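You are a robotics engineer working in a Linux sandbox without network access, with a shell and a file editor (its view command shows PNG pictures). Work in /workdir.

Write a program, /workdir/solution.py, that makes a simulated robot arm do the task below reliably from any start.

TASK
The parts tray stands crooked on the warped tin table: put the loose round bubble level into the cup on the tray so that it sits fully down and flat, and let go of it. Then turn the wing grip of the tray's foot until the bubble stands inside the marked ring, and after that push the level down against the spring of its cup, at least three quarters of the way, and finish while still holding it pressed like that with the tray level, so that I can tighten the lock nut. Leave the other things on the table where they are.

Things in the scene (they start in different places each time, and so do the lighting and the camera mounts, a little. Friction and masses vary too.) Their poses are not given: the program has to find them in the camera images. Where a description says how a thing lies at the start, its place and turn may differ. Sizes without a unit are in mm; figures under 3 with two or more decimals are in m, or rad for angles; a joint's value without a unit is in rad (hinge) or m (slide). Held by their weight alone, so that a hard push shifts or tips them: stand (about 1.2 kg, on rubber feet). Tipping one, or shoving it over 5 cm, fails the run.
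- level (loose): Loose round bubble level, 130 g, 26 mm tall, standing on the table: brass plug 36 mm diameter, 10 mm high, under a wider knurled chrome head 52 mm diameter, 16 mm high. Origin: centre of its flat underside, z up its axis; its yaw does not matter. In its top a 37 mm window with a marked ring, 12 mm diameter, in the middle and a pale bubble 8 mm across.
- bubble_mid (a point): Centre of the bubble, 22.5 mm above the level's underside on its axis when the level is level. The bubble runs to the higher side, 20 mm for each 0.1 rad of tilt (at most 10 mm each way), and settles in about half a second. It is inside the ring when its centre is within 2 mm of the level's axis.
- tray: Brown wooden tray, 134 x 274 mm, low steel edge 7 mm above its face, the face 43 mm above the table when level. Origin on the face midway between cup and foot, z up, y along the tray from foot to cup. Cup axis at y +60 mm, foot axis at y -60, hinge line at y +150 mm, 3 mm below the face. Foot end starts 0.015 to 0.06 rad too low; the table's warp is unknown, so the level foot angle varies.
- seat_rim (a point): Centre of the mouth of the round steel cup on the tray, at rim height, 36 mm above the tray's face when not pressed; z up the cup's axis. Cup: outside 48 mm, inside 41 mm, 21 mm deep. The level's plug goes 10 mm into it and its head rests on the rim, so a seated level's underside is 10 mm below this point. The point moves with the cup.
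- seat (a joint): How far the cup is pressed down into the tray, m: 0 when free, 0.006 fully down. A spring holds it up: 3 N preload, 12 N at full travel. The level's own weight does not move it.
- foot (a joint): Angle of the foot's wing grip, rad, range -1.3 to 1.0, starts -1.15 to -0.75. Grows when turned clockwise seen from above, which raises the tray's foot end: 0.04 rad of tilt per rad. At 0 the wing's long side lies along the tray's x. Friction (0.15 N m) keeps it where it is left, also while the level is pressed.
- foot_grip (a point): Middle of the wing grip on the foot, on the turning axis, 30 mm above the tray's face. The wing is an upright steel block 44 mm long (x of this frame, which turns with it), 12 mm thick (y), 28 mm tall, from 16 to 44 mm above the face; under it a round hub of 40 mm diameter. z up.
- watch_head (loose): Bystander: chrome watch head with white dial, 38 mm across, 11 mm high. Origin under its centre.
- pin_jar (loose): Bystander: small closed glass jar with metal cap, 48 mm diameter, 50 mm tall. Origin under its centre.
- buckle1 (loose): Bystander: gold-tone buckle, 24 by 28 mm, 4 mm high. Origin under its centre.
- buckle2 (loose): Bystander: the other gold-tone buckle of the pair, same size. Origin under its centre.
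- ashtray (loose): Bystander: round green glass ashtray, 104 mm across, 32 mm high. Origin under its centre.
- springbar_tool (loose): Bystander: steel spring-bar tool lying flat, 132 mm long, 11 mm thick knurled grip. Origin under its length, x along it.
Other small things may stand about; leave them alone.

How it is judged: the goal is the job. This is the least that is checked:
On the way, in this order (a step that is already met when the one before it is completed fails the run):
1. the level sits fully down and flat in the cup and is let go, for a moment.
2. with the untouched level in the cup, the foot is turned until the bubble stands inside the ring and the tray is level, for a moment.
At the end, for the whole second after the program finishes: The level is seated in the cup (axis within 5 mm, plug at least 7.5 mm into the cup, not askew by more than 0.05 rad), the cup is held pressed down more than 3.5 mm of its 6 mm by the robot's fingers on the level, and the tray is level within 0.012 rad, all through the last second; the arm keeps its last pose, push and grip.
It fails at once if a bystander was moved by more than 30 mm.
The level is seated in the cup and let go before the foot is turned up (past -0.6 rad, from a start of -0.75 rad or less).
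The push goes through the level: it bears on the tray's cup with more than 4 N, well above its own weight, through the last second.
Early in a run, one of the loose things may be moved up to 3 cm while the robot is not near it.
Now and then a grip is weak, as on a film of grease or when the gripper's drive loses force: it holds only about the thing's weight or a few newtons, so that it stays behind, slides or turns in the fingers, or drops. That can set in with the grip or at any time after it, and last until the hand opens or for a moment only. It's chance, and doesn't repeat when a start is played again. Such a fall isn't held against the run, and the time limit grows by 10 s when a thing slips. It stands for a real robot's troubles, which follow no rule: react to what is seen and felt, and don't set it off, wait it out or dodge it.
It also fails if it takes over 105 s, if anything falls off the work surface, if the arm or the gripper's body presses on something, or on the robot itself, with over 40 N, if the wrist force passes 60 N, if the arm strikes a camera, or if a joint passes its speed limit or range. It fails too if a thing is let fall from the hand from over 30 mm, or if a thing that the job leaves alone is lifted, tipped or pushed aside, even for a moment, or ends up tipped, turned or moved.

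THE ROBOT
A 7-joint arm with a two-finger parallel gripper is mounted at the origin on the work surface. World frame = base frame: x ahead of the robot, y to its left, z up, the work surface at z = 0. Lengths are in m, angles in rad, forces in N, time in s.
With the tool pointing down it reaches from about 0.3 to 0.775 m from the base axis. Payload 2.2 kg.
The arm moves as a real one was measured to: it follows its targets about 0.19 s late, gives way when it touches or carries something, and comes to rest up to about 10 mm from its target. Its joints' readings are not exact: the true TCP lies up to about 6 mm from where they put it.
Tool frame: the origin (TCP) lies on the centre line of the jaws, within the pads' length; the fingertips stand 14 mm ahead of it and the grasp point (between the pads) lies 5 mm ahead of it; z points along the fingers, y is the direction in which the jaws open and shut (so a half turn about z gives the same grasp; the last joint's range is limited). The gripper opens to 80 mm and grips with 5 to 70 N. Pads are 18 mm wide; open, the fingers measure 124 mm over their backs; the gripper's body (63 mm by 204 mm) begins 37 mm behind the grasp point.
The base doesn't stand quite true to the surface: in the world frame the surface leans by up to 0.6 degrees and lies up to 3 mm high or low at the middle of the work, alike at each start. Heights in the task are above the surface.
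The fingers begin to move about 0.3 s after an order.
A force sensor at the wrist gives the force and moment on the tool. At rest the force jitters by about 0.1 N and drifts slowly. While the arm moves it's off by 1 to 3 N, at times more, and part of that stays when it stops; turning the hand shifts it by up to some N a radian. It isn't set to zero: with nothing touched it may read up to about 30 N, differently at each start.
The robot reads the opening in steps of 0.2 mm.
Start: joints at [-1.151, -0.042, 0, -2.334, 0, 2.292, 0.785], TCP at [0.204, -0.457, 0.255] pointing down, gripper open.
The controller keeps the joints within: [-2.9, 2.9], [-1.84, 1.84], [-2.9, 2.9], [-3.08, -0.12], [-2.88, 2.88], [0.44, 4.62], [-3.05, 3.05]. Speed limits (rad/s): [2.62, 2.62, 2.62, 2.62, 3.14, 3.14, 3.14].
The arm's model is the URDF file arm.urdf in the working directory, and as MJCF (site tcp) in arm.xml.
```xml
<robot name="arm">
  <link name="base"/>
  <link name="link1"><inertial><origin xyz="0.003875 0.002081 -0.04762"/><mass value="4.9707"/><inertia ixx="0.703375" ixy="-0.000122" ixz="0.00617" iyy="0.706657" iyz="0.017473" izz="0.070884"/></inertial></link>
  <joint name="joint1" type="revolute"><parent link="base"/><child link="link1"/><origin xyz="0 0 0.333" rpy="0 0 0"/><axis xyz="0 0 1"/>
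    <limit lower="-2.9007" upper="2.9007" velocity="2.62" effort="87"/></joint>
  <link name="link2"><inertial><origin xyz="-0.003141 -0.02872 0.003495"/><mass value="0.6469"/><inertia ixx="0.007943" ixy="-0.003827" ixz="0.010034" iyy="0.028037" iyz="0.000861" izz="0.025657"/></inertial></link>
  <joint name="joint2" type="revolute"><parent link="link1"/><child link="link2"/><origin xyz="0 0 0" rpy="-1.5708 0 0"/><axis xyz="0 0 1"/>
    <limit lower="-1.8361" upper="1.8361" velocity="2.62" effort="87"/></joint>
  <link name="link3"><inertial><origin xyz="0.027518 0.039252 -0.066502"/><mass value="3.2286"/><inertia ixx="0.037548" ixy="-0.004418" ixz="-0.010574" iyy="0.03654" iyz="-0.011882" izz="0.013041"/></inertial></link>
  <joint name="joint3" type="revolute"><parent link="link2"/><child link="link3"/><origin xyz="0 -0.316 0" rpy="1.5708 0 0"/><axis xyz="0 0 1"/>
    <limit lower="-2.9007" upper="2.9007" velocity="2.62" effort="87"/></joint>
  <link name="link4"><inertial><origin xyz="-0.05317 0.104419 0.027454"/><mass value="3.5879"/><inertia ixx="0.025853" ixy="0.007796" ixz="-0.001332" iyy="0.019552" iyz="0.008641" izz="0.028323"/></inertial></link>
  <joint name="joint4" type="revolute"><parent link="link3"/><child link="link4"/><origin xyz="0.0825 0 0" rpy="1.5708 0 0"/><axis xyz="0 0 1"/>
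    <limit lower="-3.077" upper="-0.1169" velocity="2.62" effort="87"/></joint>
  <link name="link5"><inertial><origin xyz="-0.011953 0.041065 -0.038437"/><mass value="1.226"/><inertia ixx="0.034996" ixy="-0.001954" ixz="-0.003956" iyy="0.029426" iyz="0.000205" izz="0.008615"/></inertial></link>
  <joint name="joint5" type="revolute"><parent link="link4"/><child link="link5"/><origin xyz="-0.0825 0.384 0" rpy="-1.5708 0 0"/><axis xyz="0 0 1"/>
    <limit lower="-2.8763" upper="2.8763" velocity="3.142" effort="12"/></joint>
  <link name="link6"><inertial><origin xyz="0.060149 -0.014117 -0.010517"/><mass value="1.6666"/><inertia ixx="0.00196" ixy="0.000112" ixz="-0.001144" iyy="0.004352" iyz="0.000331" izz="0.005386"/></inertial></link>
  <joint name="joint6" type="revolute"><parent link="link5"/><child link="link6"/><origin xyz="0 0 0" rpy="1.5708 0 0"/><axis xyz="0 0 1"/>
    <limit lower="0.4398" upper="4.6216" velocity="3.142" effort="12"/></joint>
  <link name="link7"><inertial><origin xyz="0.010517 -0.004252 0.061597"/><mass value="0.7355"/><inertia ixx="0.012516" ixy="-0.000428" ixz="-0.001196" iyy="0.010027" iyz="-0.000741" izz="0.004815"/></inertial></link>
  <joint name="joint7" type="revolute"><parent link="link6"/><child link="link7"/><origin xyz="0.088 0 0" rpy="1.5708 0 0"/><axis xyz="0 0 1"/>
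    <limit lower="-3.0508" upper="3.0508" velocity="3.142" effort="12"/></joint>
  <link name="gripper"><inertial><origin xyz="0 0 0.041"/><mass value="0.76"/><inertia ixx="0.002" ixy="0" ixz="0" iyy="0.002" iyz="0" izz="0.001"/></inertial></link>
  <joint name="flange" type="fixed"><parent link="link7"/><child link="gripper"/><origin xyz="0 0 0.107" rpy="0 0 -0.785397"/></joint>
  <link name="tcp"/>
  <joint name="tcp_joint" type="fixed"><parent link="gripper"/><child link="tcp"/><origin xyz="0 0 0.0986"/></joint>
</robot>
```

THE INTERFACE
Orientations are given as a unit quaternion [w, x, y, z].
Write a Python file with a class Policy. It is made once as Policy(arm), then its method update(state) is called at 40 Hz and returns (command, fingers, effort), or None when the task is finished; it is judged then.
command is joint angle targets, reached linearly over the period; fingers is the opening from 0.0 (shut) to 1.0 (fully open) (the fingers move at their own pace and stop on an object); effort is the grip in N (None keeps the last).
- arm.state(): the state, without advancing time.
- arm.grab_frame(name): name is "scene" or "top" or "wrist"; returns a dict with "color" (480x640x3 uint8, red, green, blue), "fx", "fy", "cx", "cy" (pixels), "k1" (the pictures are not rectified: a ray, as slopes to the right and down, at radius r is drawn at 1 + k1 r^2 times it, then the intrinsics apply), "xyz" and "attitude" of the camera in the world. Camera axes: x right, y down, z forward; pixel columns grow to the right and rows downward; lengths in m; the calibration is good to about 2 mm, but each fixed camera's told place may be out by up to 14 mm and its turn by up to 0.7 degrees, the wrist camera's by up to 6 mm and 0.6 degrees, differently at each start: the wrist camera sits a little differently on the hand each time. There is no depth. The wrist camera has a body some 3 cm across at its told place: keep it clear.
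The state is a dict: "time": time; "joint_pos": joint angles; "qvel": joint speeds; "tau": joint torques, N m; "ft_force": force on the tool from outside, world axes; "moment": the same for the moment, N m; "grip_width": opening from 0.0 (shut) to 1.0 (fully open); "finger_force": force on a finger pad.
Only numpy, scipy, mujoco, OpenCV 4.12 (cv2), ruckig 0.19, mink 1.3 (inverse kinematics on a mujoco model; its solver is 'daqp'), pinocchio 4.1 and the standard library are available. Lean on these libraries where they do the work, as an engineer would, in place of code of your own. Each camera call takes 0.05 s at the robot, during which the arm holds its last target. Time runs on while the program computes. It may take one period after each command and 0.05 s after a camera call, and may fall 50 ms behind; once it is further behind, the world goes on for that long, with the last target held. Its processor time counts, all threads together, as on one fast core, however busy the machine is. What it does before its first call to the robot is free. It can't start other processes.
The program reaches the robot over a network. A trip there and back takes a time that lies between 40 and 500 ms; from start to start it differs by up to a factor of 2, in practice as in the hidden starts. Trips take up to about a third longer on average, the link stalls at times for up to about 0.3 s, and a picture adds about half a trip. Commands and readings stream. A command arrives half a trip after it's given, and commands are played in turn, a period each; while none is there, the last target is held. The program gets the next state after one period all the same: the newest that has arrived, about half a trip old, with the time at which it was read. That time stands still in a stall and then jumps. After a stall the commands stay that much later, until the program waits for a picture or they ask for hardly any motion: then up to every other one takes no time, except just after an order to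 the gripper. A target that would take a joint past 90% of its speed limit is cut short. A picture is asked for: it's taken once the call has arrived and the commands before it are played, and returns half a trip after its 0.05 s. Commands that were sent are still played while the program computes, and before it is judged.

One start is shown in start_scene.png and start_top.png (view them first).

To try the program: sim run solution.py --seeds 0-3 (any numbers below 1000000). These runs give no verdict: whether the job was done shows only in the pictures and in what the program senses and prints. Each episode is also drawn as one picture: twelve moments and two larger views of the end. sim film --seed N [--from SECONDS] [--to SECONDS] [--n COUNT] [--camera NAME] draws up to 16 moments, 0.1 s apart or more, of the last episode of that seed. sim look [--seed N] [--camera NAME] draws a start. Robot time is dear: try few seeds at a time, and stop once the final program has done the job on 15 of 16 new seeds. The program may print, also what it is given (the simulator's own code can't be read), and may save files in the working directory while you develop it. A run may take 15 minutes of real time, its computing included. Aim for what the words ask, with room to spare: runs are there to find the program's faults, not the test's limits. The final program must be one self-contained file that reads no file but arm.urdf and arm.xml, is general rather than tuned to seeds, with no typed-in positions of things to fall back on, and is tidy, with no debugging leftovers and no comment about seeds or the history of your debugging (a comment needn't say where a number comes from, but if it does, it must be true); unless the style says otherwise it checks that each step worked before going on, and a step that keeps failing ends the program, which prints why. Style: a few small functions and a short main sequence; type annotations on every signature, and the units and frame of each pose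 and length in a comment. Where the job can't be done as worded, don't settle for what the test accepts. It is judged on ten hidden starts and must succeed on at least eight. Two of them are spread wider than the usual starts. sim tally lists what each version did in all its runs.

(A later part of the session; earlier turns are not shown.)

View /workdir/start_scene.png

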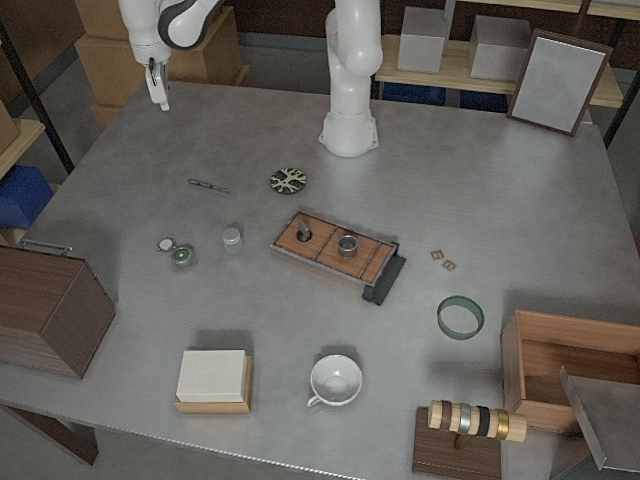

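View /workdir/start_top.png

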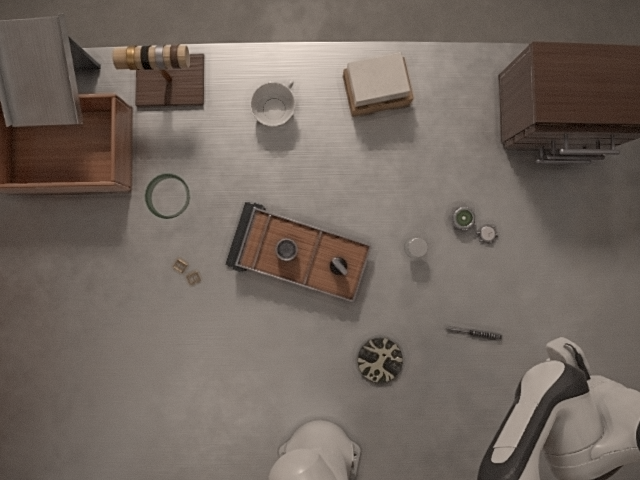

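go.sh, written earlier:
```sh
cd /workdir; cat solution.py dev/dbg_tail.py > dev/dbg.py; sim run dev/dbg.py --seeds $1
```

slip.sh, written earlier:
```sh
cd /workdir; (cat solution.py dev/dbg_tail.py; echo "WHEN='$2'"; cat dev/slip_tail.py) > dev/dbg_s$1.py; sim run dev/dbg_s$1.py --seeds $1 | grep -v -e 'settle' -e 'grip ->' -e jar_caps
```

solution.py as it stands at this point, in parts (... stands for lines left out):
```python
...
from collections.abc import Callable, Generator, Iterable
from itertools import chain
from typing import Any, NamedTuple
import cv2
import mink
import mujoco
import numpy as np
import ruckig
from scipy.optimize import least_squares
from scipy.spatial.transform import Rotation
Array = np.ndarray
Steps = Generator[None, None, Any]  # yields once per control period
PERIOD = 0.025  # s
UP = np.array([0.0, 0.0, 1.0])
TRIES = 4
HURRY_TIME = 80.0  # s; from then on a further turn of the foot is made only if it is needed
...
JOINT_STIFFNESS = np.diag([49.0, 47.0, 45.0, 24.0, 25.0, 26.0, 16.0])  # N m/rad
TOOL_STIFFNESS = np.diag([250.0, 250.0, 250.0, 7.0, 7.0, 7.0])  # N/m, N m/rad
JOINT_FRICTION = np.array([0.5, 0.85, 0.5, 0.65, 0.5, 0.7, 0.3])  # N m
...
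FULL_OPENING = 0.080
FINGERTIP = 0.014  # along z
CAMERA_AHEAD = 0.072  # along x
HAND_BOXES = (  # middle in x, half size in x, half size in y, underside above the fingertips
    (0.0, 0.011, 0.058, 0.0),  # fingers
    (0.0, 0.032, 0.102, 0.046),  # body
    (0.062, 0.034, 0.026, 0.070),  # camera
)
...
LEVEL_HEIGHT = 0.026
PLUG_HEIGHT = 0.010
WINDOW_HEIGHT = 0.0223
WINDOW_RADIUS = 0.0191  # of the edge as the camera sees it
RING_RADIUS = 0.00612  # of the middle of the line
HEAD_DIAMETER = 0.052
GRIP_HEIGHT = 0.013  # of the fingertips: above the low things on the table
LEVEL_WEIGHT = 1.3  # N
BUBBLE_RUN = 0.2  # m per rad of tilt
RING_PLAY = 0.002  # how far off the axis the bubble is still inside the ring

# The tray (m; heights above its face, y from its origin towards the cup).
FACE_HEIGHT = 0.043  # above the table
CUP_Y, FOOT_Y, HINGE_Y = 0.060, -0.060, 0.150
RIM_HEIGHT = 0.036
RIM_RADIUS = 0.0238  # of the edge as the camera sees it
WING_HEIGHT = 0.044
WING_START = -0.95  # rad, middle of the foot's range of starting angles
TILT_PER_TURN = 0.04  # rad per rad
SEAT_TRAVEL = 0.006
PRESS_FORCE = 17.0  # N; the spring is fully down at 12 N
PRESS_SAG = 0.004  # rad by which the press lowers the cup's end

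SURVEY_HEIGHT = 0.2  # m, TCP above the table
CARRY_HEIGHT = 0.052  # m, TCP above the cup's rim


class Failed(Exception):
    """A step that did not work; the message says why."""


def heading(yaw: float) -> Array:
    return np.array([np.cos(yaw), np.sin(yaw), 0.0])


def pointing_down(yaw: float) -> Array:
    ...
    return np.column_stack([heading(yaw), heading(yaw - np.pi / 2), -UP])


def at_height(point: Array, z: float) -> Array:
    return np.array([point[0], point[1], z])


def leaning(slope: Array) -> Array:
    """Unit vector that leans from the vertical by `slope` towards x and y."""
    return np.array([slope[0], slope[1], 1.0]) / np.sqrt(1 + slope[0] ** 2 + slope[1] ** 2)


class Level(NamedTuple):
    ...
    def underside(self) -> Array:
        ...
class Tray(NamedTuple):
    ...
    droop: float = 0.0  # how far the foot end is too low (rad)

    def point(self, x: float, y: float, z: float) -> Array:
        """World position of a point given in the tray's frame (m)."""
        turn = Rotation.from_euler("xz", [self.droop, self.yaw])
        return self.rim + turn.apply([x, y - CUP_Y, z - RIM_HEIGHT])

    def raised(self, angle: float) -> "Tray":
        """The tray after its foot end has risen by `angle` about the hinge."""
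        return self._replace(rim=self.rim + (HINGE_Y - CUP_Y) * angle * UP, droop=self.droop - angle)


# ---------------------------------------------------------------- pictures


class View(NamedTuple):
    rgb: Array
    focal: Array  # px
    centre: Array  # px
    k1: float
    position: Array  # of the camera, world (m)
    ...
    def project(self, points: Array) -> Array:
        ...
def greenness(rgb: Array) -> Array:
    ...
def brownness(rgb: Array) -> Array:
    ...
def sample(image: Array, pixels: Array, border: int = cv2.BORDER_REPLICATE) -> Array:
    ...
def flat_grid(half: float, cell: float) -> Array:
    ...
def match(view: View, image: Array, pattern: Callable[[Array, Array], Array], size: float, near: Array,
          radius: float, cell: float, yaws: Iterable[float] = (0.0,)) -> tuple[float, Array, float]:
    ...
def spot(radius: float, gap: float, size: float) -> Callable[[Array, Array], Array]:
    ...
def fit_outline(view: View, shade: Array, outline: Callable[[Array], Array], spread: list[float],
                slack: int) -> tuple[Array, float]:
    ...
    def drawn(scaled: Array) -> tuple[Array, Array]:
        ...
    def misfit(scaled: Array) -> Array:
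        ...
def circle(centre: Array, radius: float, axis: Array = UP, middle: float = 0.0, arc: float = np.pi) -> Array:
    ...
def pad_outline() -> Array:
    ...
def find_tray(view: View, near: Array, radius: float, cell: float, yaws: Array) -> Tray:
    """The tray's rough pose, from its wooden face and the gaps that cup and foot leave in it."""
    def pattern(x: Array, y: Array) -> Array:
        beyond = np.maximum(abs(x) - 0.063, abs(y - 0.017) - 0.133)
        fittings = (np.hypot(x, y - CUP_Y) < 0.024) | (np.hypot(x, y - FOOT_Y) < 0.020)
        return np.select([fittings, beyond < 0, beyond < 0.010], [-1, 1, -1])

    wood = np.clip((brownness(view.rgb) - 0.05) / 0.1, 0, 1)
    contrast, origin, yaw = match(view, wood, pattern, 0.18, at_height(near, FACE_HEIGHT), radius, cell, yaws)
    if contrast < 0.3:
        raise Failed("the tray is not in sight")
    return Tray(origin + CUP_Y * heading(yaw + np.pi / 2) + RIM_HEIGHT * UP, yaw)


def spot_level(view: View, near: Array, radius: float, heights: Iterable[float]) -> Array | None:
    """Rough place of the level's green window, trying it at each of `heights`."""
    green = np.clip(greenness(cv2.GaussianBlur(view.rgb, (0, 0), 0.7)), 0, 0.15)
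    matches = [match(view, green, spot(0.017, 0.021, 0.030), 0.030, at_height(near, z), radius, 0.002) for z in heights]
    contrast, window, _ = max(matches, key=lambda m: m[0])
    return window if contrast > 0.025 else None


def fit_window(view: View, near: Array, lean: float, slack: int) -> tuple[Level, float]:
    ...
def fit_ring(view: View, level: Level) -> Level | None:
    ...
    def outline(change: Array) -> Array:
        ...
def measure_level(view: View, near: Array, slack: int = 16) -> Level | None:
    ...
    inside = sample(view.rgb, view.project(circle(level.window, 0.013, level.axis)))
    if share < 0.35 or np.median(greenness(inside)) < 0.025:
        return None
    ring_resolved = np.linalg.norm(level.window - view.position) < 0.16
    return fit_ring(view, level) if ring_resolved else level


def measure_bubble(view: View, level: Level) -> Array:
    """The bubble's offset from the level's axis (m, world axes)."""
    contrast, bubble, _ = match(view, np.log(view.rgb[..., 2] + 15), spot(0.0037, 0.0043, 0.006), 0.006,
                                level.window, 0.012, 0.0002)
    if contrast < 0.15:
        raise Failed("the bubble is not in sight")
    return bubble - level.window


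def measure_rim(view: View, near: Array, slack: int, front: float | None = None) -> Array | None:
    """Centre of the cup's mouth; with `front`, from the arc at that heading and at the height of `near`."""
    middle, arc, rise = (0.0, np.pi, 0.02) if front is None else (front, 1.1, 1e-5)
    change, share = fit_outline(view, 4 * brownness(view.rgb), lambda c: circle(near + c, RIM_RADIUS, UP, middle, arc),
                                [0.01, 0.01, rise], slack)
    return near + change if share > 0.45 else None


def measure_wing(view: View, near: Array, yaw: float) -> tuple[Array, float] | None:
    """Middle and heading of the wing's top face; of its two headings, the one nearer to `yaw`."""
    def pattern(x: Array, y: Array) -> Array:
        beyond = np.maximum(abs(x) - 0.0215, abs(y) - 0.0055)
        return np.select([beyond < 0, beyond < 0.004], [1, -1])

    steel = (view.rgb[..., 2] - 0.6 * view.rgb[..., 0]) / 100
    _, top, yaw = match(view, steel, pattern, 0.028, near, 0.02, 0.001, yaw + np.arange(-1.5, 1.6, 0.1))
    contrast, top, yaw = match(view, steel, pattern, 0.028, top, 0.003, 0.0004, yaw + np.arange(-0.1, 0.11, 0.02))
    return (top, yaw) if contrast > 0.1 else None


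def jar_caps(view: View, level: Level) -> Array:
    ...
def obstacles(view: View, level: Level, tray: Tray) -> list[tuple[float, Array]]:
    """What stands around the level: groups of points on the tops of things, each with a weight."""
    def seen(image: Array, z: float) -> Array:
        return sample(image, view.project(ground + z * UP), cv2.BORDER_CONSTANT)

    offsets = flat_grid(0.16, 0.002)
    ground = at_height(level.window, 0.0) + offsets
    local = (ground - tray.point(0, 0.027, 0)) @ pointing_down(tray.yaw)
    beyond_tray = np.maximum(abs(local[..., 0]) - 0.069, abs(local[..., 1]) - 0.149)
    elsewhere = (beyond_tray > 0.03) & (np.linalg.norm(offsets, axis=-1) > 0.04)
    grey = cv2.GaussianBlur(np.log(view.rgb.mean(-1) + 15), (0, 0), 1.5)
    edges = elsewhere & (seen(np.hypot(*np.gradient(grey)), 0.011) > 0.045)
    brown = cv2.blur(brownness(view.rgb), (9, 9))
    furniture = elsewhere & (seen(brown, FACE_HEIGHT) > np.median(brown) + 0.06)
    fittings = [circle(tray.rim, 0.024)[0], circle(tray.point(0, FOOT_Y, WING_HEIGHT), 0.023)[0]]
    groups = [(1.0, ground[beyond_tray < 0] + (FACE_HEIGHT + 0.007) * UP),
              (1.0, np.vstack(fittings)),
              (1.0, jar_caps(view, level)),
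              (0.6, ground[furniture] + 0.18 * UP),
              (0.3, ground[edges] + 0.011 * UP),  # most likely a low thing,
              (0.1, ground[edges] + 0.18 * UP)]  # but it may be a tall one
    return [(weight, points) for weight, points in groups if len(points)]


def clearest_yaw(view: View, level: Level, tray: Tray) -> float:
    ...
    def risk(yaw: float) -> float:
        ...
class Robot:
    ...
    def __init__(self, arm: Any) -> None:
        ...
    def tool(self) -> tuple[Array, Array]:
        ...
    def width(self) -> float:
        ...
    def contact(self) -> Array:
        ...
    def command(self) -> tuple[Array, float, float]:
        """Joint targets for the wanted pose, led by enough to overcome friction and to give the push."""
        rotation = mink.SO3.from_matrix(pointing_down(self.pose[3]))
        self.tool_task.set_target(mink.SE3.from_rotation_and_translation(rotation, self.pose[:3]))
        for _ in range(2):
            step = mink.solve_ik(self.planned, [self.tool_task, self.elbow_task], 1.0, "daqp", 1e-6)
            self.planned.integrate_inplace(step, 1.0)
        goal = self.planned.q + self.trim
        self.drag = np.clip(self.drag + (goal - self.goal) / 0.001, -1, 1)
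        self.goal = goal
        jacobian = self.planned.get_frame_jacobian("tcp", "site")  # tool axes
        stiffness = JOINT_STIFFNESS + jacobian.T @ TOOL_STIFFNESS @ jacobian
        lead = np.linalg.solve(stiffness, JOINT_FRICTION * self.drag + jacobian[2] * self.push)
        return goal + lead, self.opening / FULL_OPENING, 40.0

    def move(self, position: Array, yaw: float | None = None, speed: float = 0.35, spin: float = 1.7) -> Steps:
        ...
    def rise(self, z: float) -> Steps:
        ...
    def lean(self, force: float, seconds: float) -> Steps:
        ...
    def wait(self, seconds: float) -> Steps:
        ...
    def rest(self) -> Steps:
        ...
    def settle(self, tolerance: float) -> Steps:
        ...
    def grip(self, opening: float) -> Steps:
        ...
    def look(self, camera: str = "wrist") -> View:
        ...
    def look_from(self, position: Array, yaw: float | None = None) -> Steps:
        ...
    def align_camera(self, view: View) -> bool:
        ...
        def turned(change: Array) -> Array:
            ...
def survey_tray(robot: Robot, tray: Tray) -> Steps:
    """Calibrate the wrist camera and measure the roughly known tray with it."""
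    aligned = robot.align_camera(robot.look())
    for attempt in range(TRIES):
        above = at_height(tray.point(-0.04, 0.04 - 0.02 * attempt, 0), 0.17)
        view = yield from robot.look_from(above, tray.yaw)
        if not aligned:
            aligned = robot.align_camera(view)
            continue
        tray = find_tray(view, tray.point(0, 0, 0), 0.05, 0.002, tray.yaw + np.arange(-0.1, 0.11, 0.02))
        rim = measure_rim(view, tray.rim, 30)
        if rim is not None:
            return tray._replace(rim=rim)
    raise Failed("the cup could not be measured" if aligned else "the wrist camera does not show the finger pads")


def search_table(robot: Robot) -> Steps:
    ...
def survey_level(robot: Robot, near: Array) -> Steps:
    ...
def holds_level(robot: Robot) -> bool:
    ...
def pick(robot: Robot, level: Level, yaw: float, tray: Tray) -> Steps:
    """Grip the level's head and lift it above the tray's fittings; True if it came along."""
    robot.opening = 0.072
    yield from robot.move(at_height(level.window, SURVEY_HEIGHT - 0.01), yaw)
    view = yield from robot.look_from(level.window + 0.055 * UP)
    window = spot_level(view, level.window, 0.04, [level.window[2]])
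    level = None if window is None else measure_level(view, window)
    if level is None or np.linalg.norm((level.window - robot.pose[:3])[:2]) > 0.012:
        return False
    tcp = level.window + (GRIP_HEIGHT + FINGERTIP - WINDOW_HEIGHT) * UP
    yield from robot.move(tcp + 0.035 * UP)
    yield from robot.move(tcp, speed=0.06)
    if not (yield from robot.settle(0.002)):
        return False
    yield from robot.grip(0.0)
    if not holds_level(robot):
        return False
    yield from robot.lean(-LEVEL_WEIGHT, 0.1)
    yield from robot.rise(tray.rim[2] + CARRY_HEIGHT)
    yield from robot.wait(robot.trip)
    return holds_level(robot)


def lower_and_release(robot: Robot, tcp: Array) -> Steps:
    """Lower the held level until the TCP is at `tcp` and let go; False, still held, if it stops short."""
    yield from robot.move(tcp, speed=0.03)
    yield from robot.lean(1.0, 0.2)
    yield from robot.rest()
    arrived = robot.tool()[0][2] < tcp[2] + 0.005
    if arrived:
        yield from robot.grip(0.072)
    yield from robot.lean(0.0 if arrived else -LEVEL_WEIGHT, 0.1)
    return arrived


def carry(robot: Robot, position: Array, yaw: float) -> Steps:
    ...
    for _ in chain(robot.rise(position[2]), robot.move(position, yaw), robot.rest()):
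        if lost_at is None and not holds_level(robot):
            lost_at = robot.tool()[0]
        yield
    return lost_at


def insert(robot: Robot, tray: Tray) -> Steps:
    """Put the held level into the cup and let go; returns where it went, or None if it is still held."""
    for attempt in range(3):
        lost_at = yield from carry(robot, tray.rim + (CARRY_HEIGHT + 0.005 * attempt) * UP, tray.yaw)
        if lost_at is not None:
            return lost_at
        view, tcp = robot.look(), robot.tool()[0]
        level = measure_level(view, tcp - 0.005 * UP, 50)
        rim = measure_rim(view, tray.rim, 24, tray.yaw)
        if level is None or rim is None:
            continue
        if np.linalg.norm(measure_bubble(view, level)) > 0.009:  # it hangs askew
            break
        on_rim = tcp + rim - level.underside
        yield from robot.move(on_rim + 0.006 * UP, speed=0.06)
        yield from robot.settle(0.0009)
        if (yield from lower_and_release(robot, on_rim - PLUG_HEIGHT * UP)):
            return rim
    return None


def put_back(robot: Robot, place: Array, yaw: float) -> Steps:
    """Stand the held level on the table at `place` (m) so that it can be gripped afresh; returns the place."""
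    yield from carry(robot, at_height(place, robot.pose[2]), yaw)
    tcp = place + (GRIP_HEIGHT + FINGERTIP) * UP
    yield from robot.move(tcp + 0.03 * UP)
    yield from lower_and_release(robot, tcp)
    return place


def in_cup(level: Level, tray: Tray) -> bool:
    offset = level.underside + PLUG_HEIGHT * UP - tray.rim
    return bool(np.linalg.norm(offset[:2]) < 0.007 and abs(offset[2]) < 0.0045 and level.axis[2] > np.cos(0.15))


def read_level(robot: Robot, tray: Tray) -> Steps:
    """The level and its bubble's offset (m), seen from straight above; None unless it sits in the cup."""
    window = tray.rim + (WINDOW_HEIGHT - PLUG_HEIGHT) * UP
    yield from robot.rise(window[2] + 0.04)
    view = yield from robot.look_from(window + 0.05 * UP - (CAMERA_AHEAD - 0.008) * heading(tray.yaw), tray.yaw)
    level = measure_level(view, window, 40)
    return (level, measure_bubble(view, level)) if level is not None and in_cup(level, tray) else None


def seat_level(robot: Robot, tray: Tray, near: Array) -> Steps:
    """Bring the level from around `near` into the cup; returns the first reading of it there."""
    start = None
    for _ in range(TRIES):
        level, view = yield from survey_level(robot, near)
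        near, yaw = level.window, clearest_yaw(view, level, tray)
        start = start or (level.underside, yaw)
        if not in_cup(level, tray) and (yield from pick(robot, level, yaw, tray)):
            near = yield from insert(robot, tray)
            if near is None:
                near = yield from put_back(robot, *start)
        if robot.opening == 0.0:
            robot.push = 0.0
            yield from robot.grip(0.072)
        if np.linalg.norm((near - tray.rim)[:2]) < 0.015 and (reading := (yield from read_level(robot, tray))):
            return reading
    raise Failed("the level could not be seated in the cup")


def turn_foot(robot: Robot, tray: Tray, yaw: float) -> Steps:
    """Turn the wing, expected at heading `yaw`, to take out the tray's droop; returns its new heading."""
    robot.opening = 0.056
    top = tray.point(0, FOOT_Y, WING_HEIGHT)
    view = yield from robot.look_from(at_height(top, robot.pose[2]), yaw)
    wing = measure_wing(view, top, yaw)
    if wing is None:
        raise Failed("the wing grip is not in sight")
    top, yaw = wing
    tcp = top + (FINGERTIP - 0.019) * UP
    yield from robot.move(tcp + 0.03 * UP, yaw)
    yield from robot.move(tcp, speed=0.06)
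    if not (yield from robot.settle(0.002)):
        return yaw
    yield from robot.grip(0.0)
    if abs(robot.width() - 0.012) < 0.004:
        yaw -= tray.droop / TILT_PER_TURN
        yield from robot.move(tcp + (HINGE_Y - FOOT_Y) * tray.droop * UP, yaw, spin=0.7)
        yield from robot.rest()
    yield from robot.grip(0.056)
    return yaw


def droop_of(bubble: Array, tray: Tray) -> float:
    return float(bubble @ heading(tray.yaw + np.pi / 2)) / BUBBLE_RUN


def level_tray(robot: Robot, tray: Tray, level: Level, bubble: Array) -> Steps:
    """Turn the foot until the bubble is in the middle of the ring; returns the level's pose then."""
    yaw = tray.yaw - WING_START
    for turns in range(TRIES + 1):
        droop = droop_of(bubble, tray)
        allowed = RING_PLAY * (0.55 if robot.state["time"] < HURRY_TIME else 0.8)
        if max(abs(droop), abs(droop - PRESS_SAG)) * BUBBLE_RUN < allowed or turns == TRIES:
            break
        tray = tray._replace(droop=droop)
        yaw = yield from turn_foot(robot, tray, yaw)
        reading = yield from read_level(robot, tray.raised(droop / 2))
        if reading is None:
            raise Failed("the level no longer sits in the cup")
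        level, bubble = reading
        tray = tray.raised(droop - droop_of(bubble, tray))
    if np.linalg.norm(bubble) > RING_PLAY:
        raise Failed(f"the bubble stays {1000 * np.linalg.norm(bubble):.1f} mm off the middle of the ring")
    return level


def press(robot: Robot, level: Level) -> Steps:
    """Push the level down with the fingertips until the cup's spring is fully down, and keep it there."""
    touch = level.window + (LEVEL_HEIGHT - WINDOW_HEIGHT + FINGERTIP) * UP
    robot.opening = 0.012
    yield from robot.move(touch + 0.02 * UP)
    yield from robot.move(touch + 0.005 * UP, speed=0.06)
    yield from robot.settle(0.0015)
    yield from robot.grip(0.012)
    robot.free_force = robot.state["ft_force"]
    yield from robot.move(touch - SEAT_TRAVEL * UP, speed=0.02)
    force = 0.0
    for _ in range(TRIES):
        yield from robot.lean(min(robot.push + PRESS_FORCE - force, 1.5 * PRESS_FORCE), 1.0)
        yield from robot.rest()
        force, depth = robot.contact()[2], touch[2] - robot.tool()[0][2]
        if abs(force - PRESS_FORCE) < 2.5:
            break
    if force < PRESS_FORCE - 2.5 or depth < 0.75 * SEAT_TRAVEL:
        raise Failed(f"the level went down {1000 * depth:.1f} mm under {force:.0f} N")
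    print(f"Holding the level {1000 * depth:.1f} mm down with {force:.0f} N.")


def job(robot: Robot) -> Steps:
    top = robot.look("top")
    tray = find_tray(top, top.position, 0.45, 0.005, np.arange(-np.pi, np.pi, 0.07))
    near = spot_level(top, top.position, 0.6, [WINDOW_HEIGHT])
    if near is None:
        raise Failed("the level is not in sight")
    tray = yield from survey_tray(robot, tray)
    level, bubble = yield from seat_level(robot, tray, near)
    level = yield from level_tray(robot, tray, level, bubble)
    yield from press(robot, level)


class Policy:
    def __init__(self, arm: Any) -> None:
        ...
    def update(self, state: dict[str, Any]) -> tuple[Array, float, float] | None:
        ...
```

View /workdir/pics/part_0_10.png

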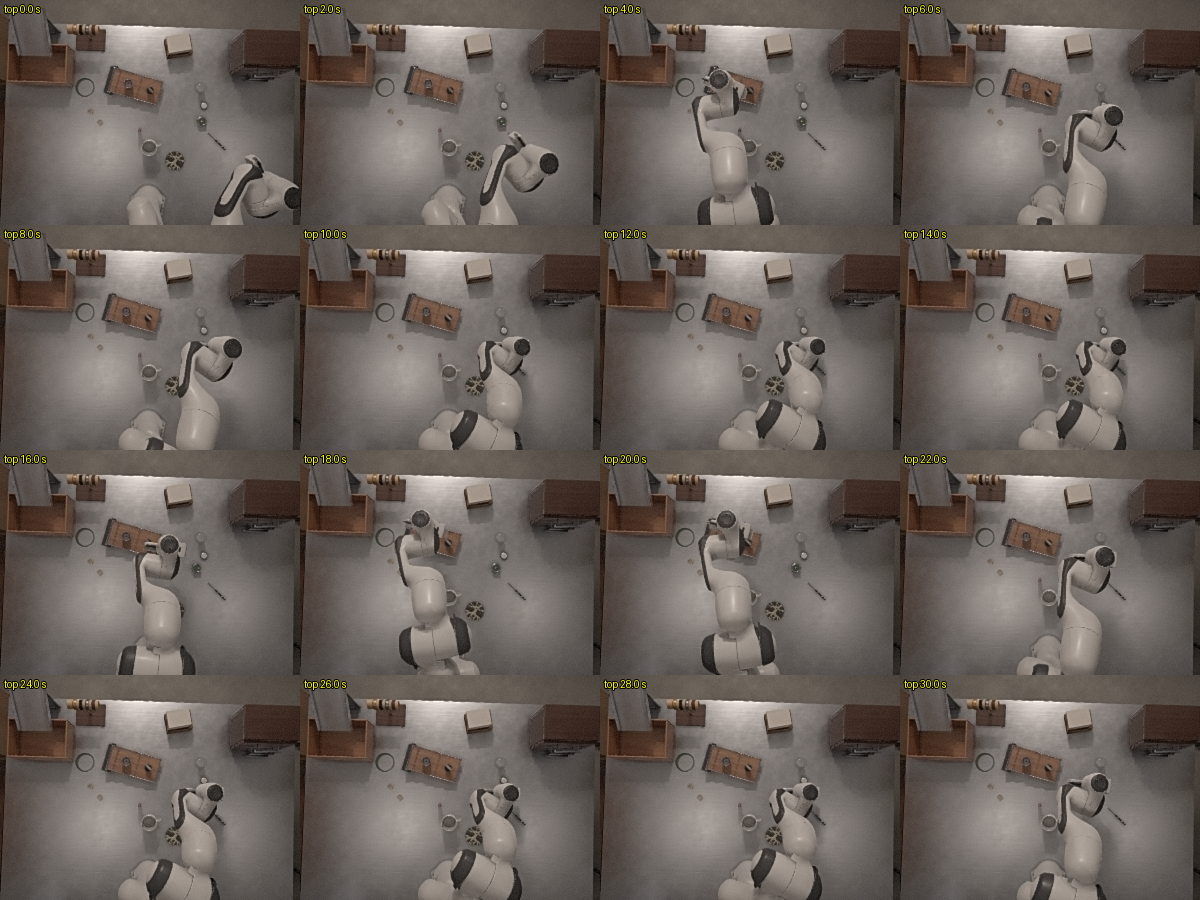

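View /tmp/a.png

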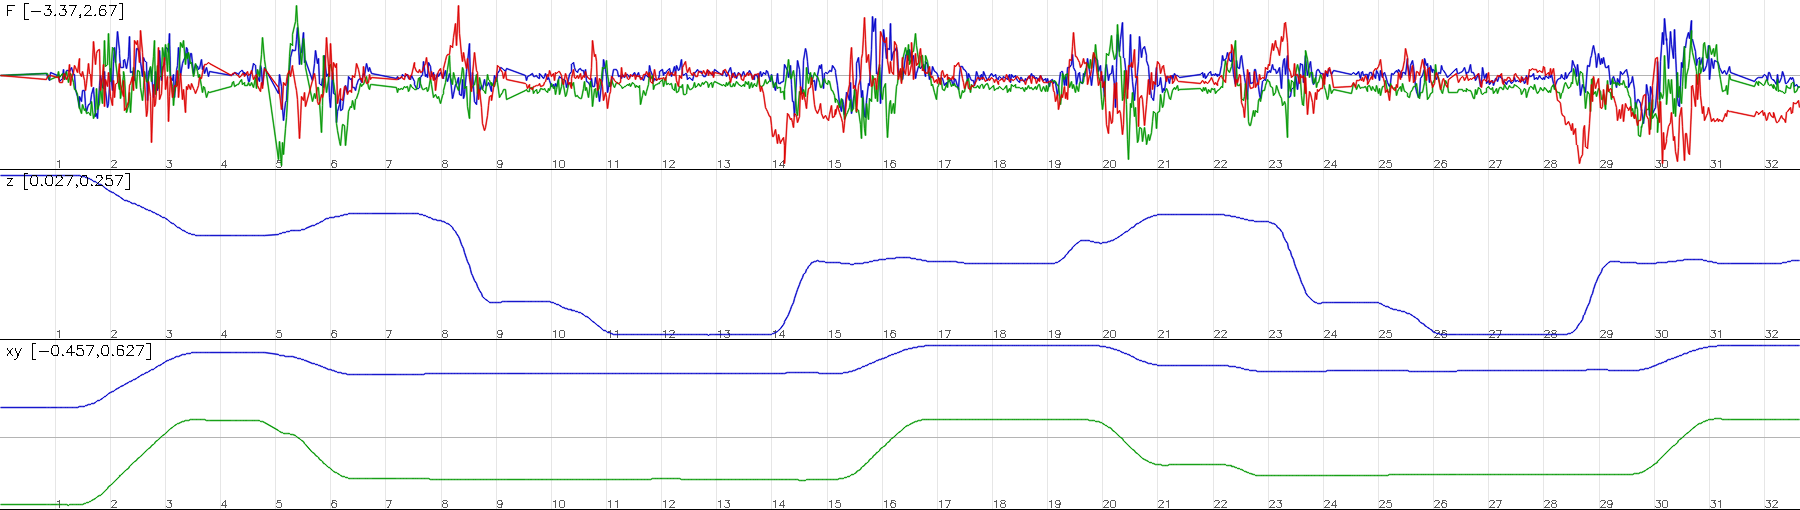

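```bash
cd /workdir; python - <<'E'
exec(open('dev/ed.py').read())
rep('''def spot_level(''','''def refind_tray(view: View, tray: Tray) -> Tray:
    """The rough pose, in a wrist picture, of a tray that is within a few cm of `tray`."""
    return find_tray(view, tray.point(0, 0, 0), 0.07, 0.002, tray.yaw + np.arange(-0.16, 0.17, 0.02))


def spot_level(''')
rep("tray = find_tray(view, tray.point(0, 0, 0), 0.05, 0.002, tray.yaw + np.arange(-0.1, 0.11, 0.02))","tray = refind_tray(view, tray)")
between("def measure_bubble(","def measure_rim(",'''def measure_bubble(view: View, level: Level) -> Array | None:
    """The bubble's offset from the level's axis (m, world axes)."""
    contrast, bubble, _ = match(view, np.log(view.rgb[..., 2] + 15), spot(0.0037, 0.0043, 0.006), 0.006,
                                level.window, 0.012, 0.0002)
    return bubble - level.window if contrast > 0.15 else None


''')
rep("return near + change if share > 0.45 else None","return near + change if share > 0.55 else None")
between("def measure_wing(","    def pattern(x: Array, y: Array) -> Array:\n        beyond = np.maximum(abs(x) - 0.0215",'''def measure_wing(view: View, tray: Tray) -> tuple[Array, float] | None:
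    """Middle (m) and heading of the wing's top face."""
''')
rep("_, top, yaw = match(view, steel, pattern, 0.028, near, 0.02, 0.001, yaw + np.arange(-1.5, 1.6, 0.1))","_, top, yaw = match(view, steel, pattern, 0.028, tray.point(0, FOOT_Y, WING_HEIGHT), 0.02, 0.001,\n                        tray.yaw - np.arange(*FOOT_RANGE, 0.1))")
rep("WING_START = -0.95  # rad, middle of the foot's range of starting angles","FOOT_RANGE = (-1.3, 1.0)  # rad, clockwise from the tray's x axis\nFOOT_START = -0.95  # rad, middle of its range of starting angles")
rep("tray.yaw - WING_START","tray.yaw - FOOT_START")
rep('''    top = tray.point(0, FOOT_Y, WING_HEIGHT)
    view = yield from robot.look_from(at_height(top, robot.pose[2]), yaw)
    wing = measure_wing(view, top, yaw)
    if wing is None:
        raise Failed("the wing grip is not in sight")
''','''    view = yield from robot.look_from(at_height(tray.point(0, FOOT_Y, WING_HEIGHT), robot.pose[2]), yaw)
    wing = measure_wing(view, tray)
    if wing is None:
        return yaw - 0.3  # to look from another side next time
''')
rep('''    elsewhere = (beyond_tray > 0.03) &''','''    elsewhere = (beyond_tray > 0.035) &''')
rep('''    furniture = elsewhere & (seen(brown, FACE_HEIGHT) > np.median(brown) + 0.06)
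    fittings = [circle(tray.rim, 0.024)[0], circle(tray.point(0, FOOT_Y, WING_HEIGHT), 0.023)[0]]
    groups = [(1.0, ground[beyond_tray < 0] + (FACE_HEIGHT + 0.007) * UP),
''','''    wood = seen(brown, FACE_HEIGHT) > np.median(brown) + 0.06
    furniture = elsewhere & wood
    fittings = [circle(tray.rim, 0.024)[0], circle(tray.point(0, FOOT_Y, WING_HEIGHT), 0.03)[0]]
    groups = [(1.0, ground[(beyond_tray < 0) | (wood & (beyond_tray <= 0.035))] + (FACE_HEIGHT + 0.007) * UP),
''')
between("def insert(","def put_back(",'''def insert(robot: Robot, tray: Tray) -> Steps:
    """Put the held level into the cup and let go.

    Returns the tray as last seen, and where the level went (m), or None if it is still held.
    """
    for attempt in range(TRIES):
        lost_at = yield from carry(robot, tray.rim + (CARRY_HEIGHT + 0.003 * attempt) * UP, tray.yaw)
        if lost_at is not None:
            return tray, lost_at
        view, tcp = robot.look(), robot.tool()[0]
        seen = refind_tray(view, tray)
        rim = measure_rim(view, tray.rim, 24, tray.yaw) if apart(seen.rim, tray.rim) < 0.008 else None
        if rim is None:
            tray = seen._replace(rim=at_height(seen.rim, tray.rim[2]))
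            continue
        tray = tray._replace(rim=rim)
        level = measure_level(view, tcp - 0.005 * UP, 50)
        bubble = level and measure_bubble(view, level)
        if bubble is None:
            continue
        if np.linalg.norm(bubble) > 0.009:  # it hangs askew
            break
        on_rim = tcp + rim - level.underside
        yield from robot.move(on_rim + 0.006 * UP, speed=0.06)
        yield from robot.settle(0.0009)
        if (yield from lower_and_release(robot, on_rim - PLUG_HEIGHT * UP)):
            return tray, rim
    return tray, None


''')
between("def in_cup(","def turn_foot(",'''def in_cup(level: Level, tray: Tray) -> bool:
    """Whether the level is upright, over the cup, and at the height at which its head rests on the rim."""
    too_high = level.underside[2] + PLUG_HEIGHT - tray.rim[2]
    return apart(level.window, tray.rim) < 0.02 and abs(too_high) < 0.004 and level.axis[2] > np.cos(0.15)


def read_level(robot: Robot, tray: Tray) -> Steps:
    """The level and its bubble's offset (m), seen from straight above; None unless it sits flat in the cup."""
    window = tray.rim + (WINDOW_HEIGHT - PLUG_HEIGHT) * UP
    yield from robot.rise(window[2] + 0.04)
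    for yaw in (tray.yaw, tray.yaw + 0.4):
        view = yield from robot.look_from(window + 0.05 * UP - (CAMERA_AHEAD - 0.008) * heading(yaw), yaw)
        level = measure_level(view, window, 50)
        bubble = measure_bubble(view, level) if level and in_cup(level, tray) else None
        if bubble is not None and abs(bubble @ heading(tray.yaw)) < 0.004:  # the hinge allows no sideways tilt
            return level, bubble
    return None


def seat_level(robot: Robot, tray: Tray, near: Array) -> Steps:
    """Bring the level from around `near` into the cup; returns the tray, the level and its bubble then."""
    start = None
    for _ in range(TRIES):
        level, view = yield from survey_level(robot, near)
        near, yaw = level.window, clearest_yaw(view, level, tray)
        start = start or (level.underside, yaw)
        if apart(near, tray.rim) < 0.01 and (reading := (yield from read_level(robot, tray))):
            return tray, *reading
        if (yield from pick(robot, level, yaw, tray)):
            tray, near = yield from insert(robot, tray)
            if near is None:
                near = yield from put_back(robot, *start)
        if robot.opening == 0.0:
            robot.push = 0.0
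            yield from robot.grip(PICK_OPENING)
        if apart(near, tray.rim) < 0.01 and (reading := (yield from read_level(robot, tray))):
            return tray, *reading
    raise Failed("the level could not be seated in the cup")


''')
rep('''        tray = tray._replace(droop=droop)
''','''        tray = Tray(level.underside + PLUG_HEIGHT * UP, tray.yaw, droop)
''')
rep('''        reading = yield from read_level(robot, tray.raised(droop / 2))
''','''        halfway = tray.rim + (HINGE_Y - CUP_Y) * droop / 2 * UP  # between a foot that turned and one that didn't
        reading = yield from read_level(robot, tray._replace(rim=halfway))
''')
rep('''        tray = tray.raised(droop - droop_of(bubble, tray))
''','')
between("\n    def raised(","\n\n# ---------------------------------------------------------------- pictures","")
between("def droop_of(","def level_tray(","")
rep("droop = droop_of(bubble, tray)","droop = float(bubble @ heading(tray.yaw + np.pi / 2)) / BUBBLE_RUN")
rep("    level, bubble = yield from seat_level","    tray, level, bubble = yield from seat_level")
rep('''def leaning(''','''def apart(a: Array, b: Array) -> float:
    """Horizontal distance between two points."""
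    return float(np.hypot(a[0] - b[0], a[1] - b[1]))


def leaning(''')
rep("np.linalg.norm((level.window - robot.pose[:3])[:2]) > 0.012","apart(level.window, robot.pose) > 0.012")
s=s.replace("robot.opening = 0.072","robot.opening = PICK_OPENING").replace("grip(0.072)","grip(PICK_OPENING)").replace("robot.opening = 0.056","robot.opening = WING_OPENING").replace("grip(0.056)","grip(WING_OPENING)").replace("robot.opening = 0.012","robot.opening = PRESS_OPENING").replace("grip(0.012)","grip(PRESS_OPENING)")
rep("CARRY_HEIGHT = 0.052  # m, TCP above the cup's rim\n","""CARRY_HEIGHT = 0.052  # m, TCP above the cup's rim
PICK_OPENING = 0.072  # m
WING_OPENING = 0.056  # m, clears the wing whichever way it stands
PRESS_OPENING = 0.012  # m, puts the fingertips on the window's frame and leaves the bubble in sight
GRIP_FORCE = 40.0  # N
""")
rep("self.opening / FULL_OPENING, 40.0","self.opening / FULL_OPENING, GRIP_FORCE")
rep('''    yield from robot.move(at_height(level.window, SURVEY_HEIGHT - 0.01), yaw)
''','''    yield from robot.move(at_height(level.window, SURVEY_HEIGHT - 0.01), yaw)
''')
save()
E
bash dev/go.sh 10 | grep -v -e 'settle' -e 'grip ->' -e jar_caps; bash dev/slip.sh 12 'r.pose[2]<.125 and t>3.5';  bash dev/slip.sh 13 'r.opening==0 and r.push==0 and t>12 and r.width()<.014 and r.pose[3]<0.4'
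```

```text
seed 10: ran (50.26 s, 1.38 s of it while the program computed)
  peaks (forces smoothed over 0.04 s; joint_speed as a share of its limit): {'wrist_N': 20.86, 'joint_speed': 0.55}
  printed:
      0.2 find_tray T[619.8 126.5  79. ] yaw -0.27 droop 0.000 [0.805]
      0.2 spot_level [ 427.7 -275.3   22.3] [0.066]
      0.8 align [ 3.1 -5.2 -2.8] [0.88] trip 0.18
      4.1 find_tray T[622.3 123.4  79. ] yaw -0.21 droop 0.000 [0.816]
      4.1 measure_rim [622.4 121.5  76.4] [0.9]
      7.1 spot_level [ 433.7 -283.3   22.3] [0.09, 0.086, 0.075, 0.062, 0.05]
      7.1 measure_level L[ 433.2 -283.2   20.4] ax[-0. -0.] [1.0]
      7.1 clearest_yaw 0.021 []
      9.4 spot_level [ 431.2 -281.2   20.4] [0.091]
      9.4 measure_level L[ 433.7 -282.6   22.7] ax[-0. -0.] [0.99, 1.0]
     14.7 pick -> True tcp [ 439.1 -286.7  130.5] err [ 5.4 -4.   2.1] F [ 0.   0.5 -0.1] w 50.5
     17.3 find_tray T[608.4 133.5  79. ] yaw -0.21 droop 0.000 [0.534]
     19.0 find_tray T[608.4 133.5  79. ] yaw -0.21 droop 0.000 [0.585]
     19.0 measure_rim [608.  130.5  76.4] [0.89]
     19.0 measure_level L[612.2 131.5 127.8] ax[-0. -0.] [0.64, 0.76, 0.92]
     19.0 measure_bubble [-0.2 -2.   0. ] [0.786]
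     25.8 lower_and_release -> True tcp [604.8 130.7  88.1] err [-1.8 -0.2 -4.1] F [0.3 0.1 1.3] w 72.1
     25.8 insert -> (T[608.  130.5  76.4] yaw -0.21 droop 0.000, [608.  130.5  76.4]) tcp [604.8 130.7  88.1] err [-1.8 -0.2 -4.1] F [0.3 0.1 1.3] w 72.1
     28.1 measure_level L[607.4 132.3  89.9] ax[-0. -0.] [1.0, 0.97]
     28.1 measure_bubble [2.6 9.6 0. ] [0.687]
     30.4 measure_wing ([579.8  14.7  79.6], 0.888) [0.377, 0.377]
     38.8 turn_foot -> -0.353 tcp [580.2  13.7  84.5] err [ 0.5 -1.  -0.5] F [-0.3  0.  -0.3] w 56.0
     41.4 measure_level L[608.2 133.9  94.4] ax[-0. -0.] [1.0, 1.0]
     41.4 measure_bubble [0.4 0.8 0. ] [0.74]
    Holding the level 7.3 mm down with 19 N.
     48.6 press -> None tcp [608.5 134.4 104.8] err [ 0.3  0.5 -1.3] F [-0.8  0.1 18.8] w 12.1
    data/run_17992196827.pkl
seed 10 drawn, picture: /workdir/pics/film_15_10.png
1 run
seed 12: ran (58.48 s, 1.38 s of it while the program computed)
  peaks (forces smoothed over 0.04 s; joint_speed as a share of its limit): {'wrist_N': 21.95, 'joint_speed': 0.54}
  printed:
      0.2 find_tray T[632.6 198.7  79. ] yaw -0.27 droop 0.000 [0.799]
      0.2 spot_level [ 501.5 -157.1   22.3] [0.069]
      0.8 align [-0.6 -1.5  5.7] [0.78] trip 0.18
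      4.3 find_tray T[634.  189.8  79. ] yaw -0.19 droop 0.000 [0.796]
      4.3 measure_rim [634.5 187.7  77.7] [0.96]
      7.0 spot_level [ 527.5 -161.1   22.3] [0.091, 0.087, 0.077, 0.065, 0.052]
      7.0 measure_level L[ 525.4 -160.4   17.9] ax[-0.  0.] [1.0]
      7.0 clearest_yaw -1.696 []
     10.7 spot_level [ 527.4 -156.4   17.9] [0.061]
     10.7 measure_level L[ 525.8 -160.5   22.5] ax[-0.  0.] [0.85, 1.0]
     14.7 pick -> False tcp [ 532.6 -164.   133. ] err [ 6.8 -3.5  3.3] F [-0.2  0.9  1. ] w 0.5
     19.3 spot_level [ 529.4 -162.4   22.3] [0.088, 0.085, 0.075, 0.063, 0.051]
     19.3 measure_level L[ 527.3 -161.4   17.5] ax[-0.  0.] [1.0]
     19.3 clearest_yaw -1.697 []
     21.6 FORCED DROP [ 0.5 -0.2  0.1 -1.7]
     23.0 spot_level [ 529.3 -157.4   17.5] [0.061]
     23.0 measure_level L[ 528.3 -161.1   22.6] ax[-0.  0.] [0.85, 1.0]
     27.1 pick -> True tcp [ 534.5 -164.3  130.5] err [ 6.2 -3.2  0.8] F [ 0.5 -0.  -0.1] w 50.5
     29.6 find_tray T[634.5 189.7  79. ] yaw -0.19 droop 0.000 [0.55]
     29.6 measure_rim [633.9 185.4  77.7] [0.82]
     29.6 measure_level L[634.2 188.6 126.5] ax[-0.  0.] [0.75, 0.82]
     29.6 measure_bubble [-2.6  0.2  0. ] [0.737]
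     35.2 lower_and_release -> True tcp [633.5 185.2  93.2] err [-1.9 -0.1 -2. ] F [ 0.5 -0.5  1.9] w 72.1
     35.2 insert -> (T[633.9 185.4  77.7] yaw -0.19 droop 0.000, [633.9 185.4  77.7]) tcp [633.5 185.2  93.2] err [-1.9 -0.1 -2. ] F [ 0.5 -0.5  1.9] w 72.1
     37.7 measure_level L[632.7 186.9  90.2] ax[0. 0.] [1.0, 0.89]
     37.7 measure_bubble [2.2 8.8 0. ] [0.731]
     40.0 measure_wing ([608.8  69.9  80.5], 0.868) [0.351, 0.361]
     47.0 turn_foot -> -0.264 tcp [608.2  69.5  84.4] err [-0.6 -0.3 -0.6] F [-0.5  0.   0.2] w 56.0
     49.6 measure_level L[633.6 188.3  93.8] ax[0. 0.] [1.0, 0.98]
     49.6 measure_bubble [0.4 1.  0. ] [0.774]
    Holding the level 6.6 mm down with 19 N.
     56.8 press -> None tcp [633.6 188.4 105. ] err [-0.   0.  -0.6] F [-2.   0.5 18.5] w 12.1
    data/run_17992197982.pkl
seed 12 drawn, picture: /workdir/pics/film_16_12.png
1 run
seed 13: ran (61.14 s, 1.12 s of it while the program computed)
  peaks (forces smoothed over 0.04 s; joint_speed as a share of its limit): {'wrist_N': 19.77, 'joint_speed': 0.51}
  printed:
      0.3 find_tray T[542.5 191.9  79. ] yaw -0.20 droop 0.000 [0.788]
      0.3 spot_level [ 590.5 -162.9   22.3] [0.045]
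      0.9 align [-4.3 -3.3  4.3] [0.85] trip 0.23
      4.4 find_tray T[548.9 162.5  79. ] yaw -0.14 droop 0.000 [0.688]
      4.4 measure_rim [550.2 162.5  77.8] [0.99]
      7.2 spot_level [ 584.5 -174.9   22.3] [0.068, 0.067, 0.059, 0.051, 0.042]
      7.2 measure_level L[ 583.8 -174.7   20.1] ax[-0.  0.] [1.0]
      7.2 clearest_yaw -1.191 []
     10.8 spot_level [ 579.8 -170.7   20.1] [0.06]
     10.8 measure_level L[ 582.6 -173.    22.2] ax[-0. -0.] [0.96, 1.0]
     15.3 pick -> True tcp [ 588.1 -175.8  135.2] err [ 5.5 -2.8  5.4] F [ 0.3 -0.5 -0.1] w 50.5
     17.9 find_tray T[549.  160.7  79. ] yaw -0.12 droop 0.000 [0.529]
     17.9 measure_rim [549.4 160.1  77.8] [0.94]
     17.9 measure_level L[549.9 163.7 126.1] ax[-0.  0.] [0.59, 0.85, 0.99]
     17.9 measure_bubble [-1.   0.4  0. ] [0.794]
     23.6 lower_and_release -> True tcp [549.7 159.3  94.4] err [-1.9 -0.5 -1.8] F [0.2 0.2 0.8] w 72.1
     23.6 insert -> (T[549.4 160.1  77.8] yaw -0.14 droop 0.000, [549.4 160.1  77.8]) tcp [549.7 159.3  94.4] err [-1.9 -0.5 -1.8] F [0.2 0.2 0.8] w 72.1
     26.2 measure_level L[548.6 161.5  91.3] ax[-0.  0.] [1.0, 0.81]
     26.2 measure_bubble [1.2 7.2 0. ] [0.66]
     28.7 measure_wing ([531.2  43.1  82.6], 0.618) [0.224, 0.228]
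     33.9 FORCED DROP [0.5 0.  0.1 0.4]
     37.1 turn_foot -> -0.294 tcp [531.2  42.8  85.4] err [-0.  -0.3  0.1] F [ 0.   0.4 -0.5] w 56.0
     39.9 measure_level L[549.4 163.   94.7] ax[-0.  0.] [1.0, 1.0]
     39.9 measure_bubble [0.6 1.8 0. ] [0.702]
     42.0 measure_wing ([532.8  41.8  89.2], -0.062) [0.4, 0.405]
     49.5 turn_foot -> -0.295 tcp [533.6  41.5  86.1] err [ 0.7 -0.3 -0.1] F [-0.1  0.2 -0.2] w 56.0
     52.2 measure_level L[549.6 162.6  94.8] ax[-0.  0.] [1.0, 1.0]
     52.2 measure_bubble [0.4 0.6 0. ] [0.718]
    Holding the level 7.2 mm down with 19 N.
     59.3 press -> None tcp [549.5 163.4 105.3] err [-0.1  0.8 -1.2] F [ 0.1  0.3 18.8] w 12.1
    data/run_17992199132.pkl
seed 13 drawn, picture: /workdir/pics/film_17_13.png
1 run
```

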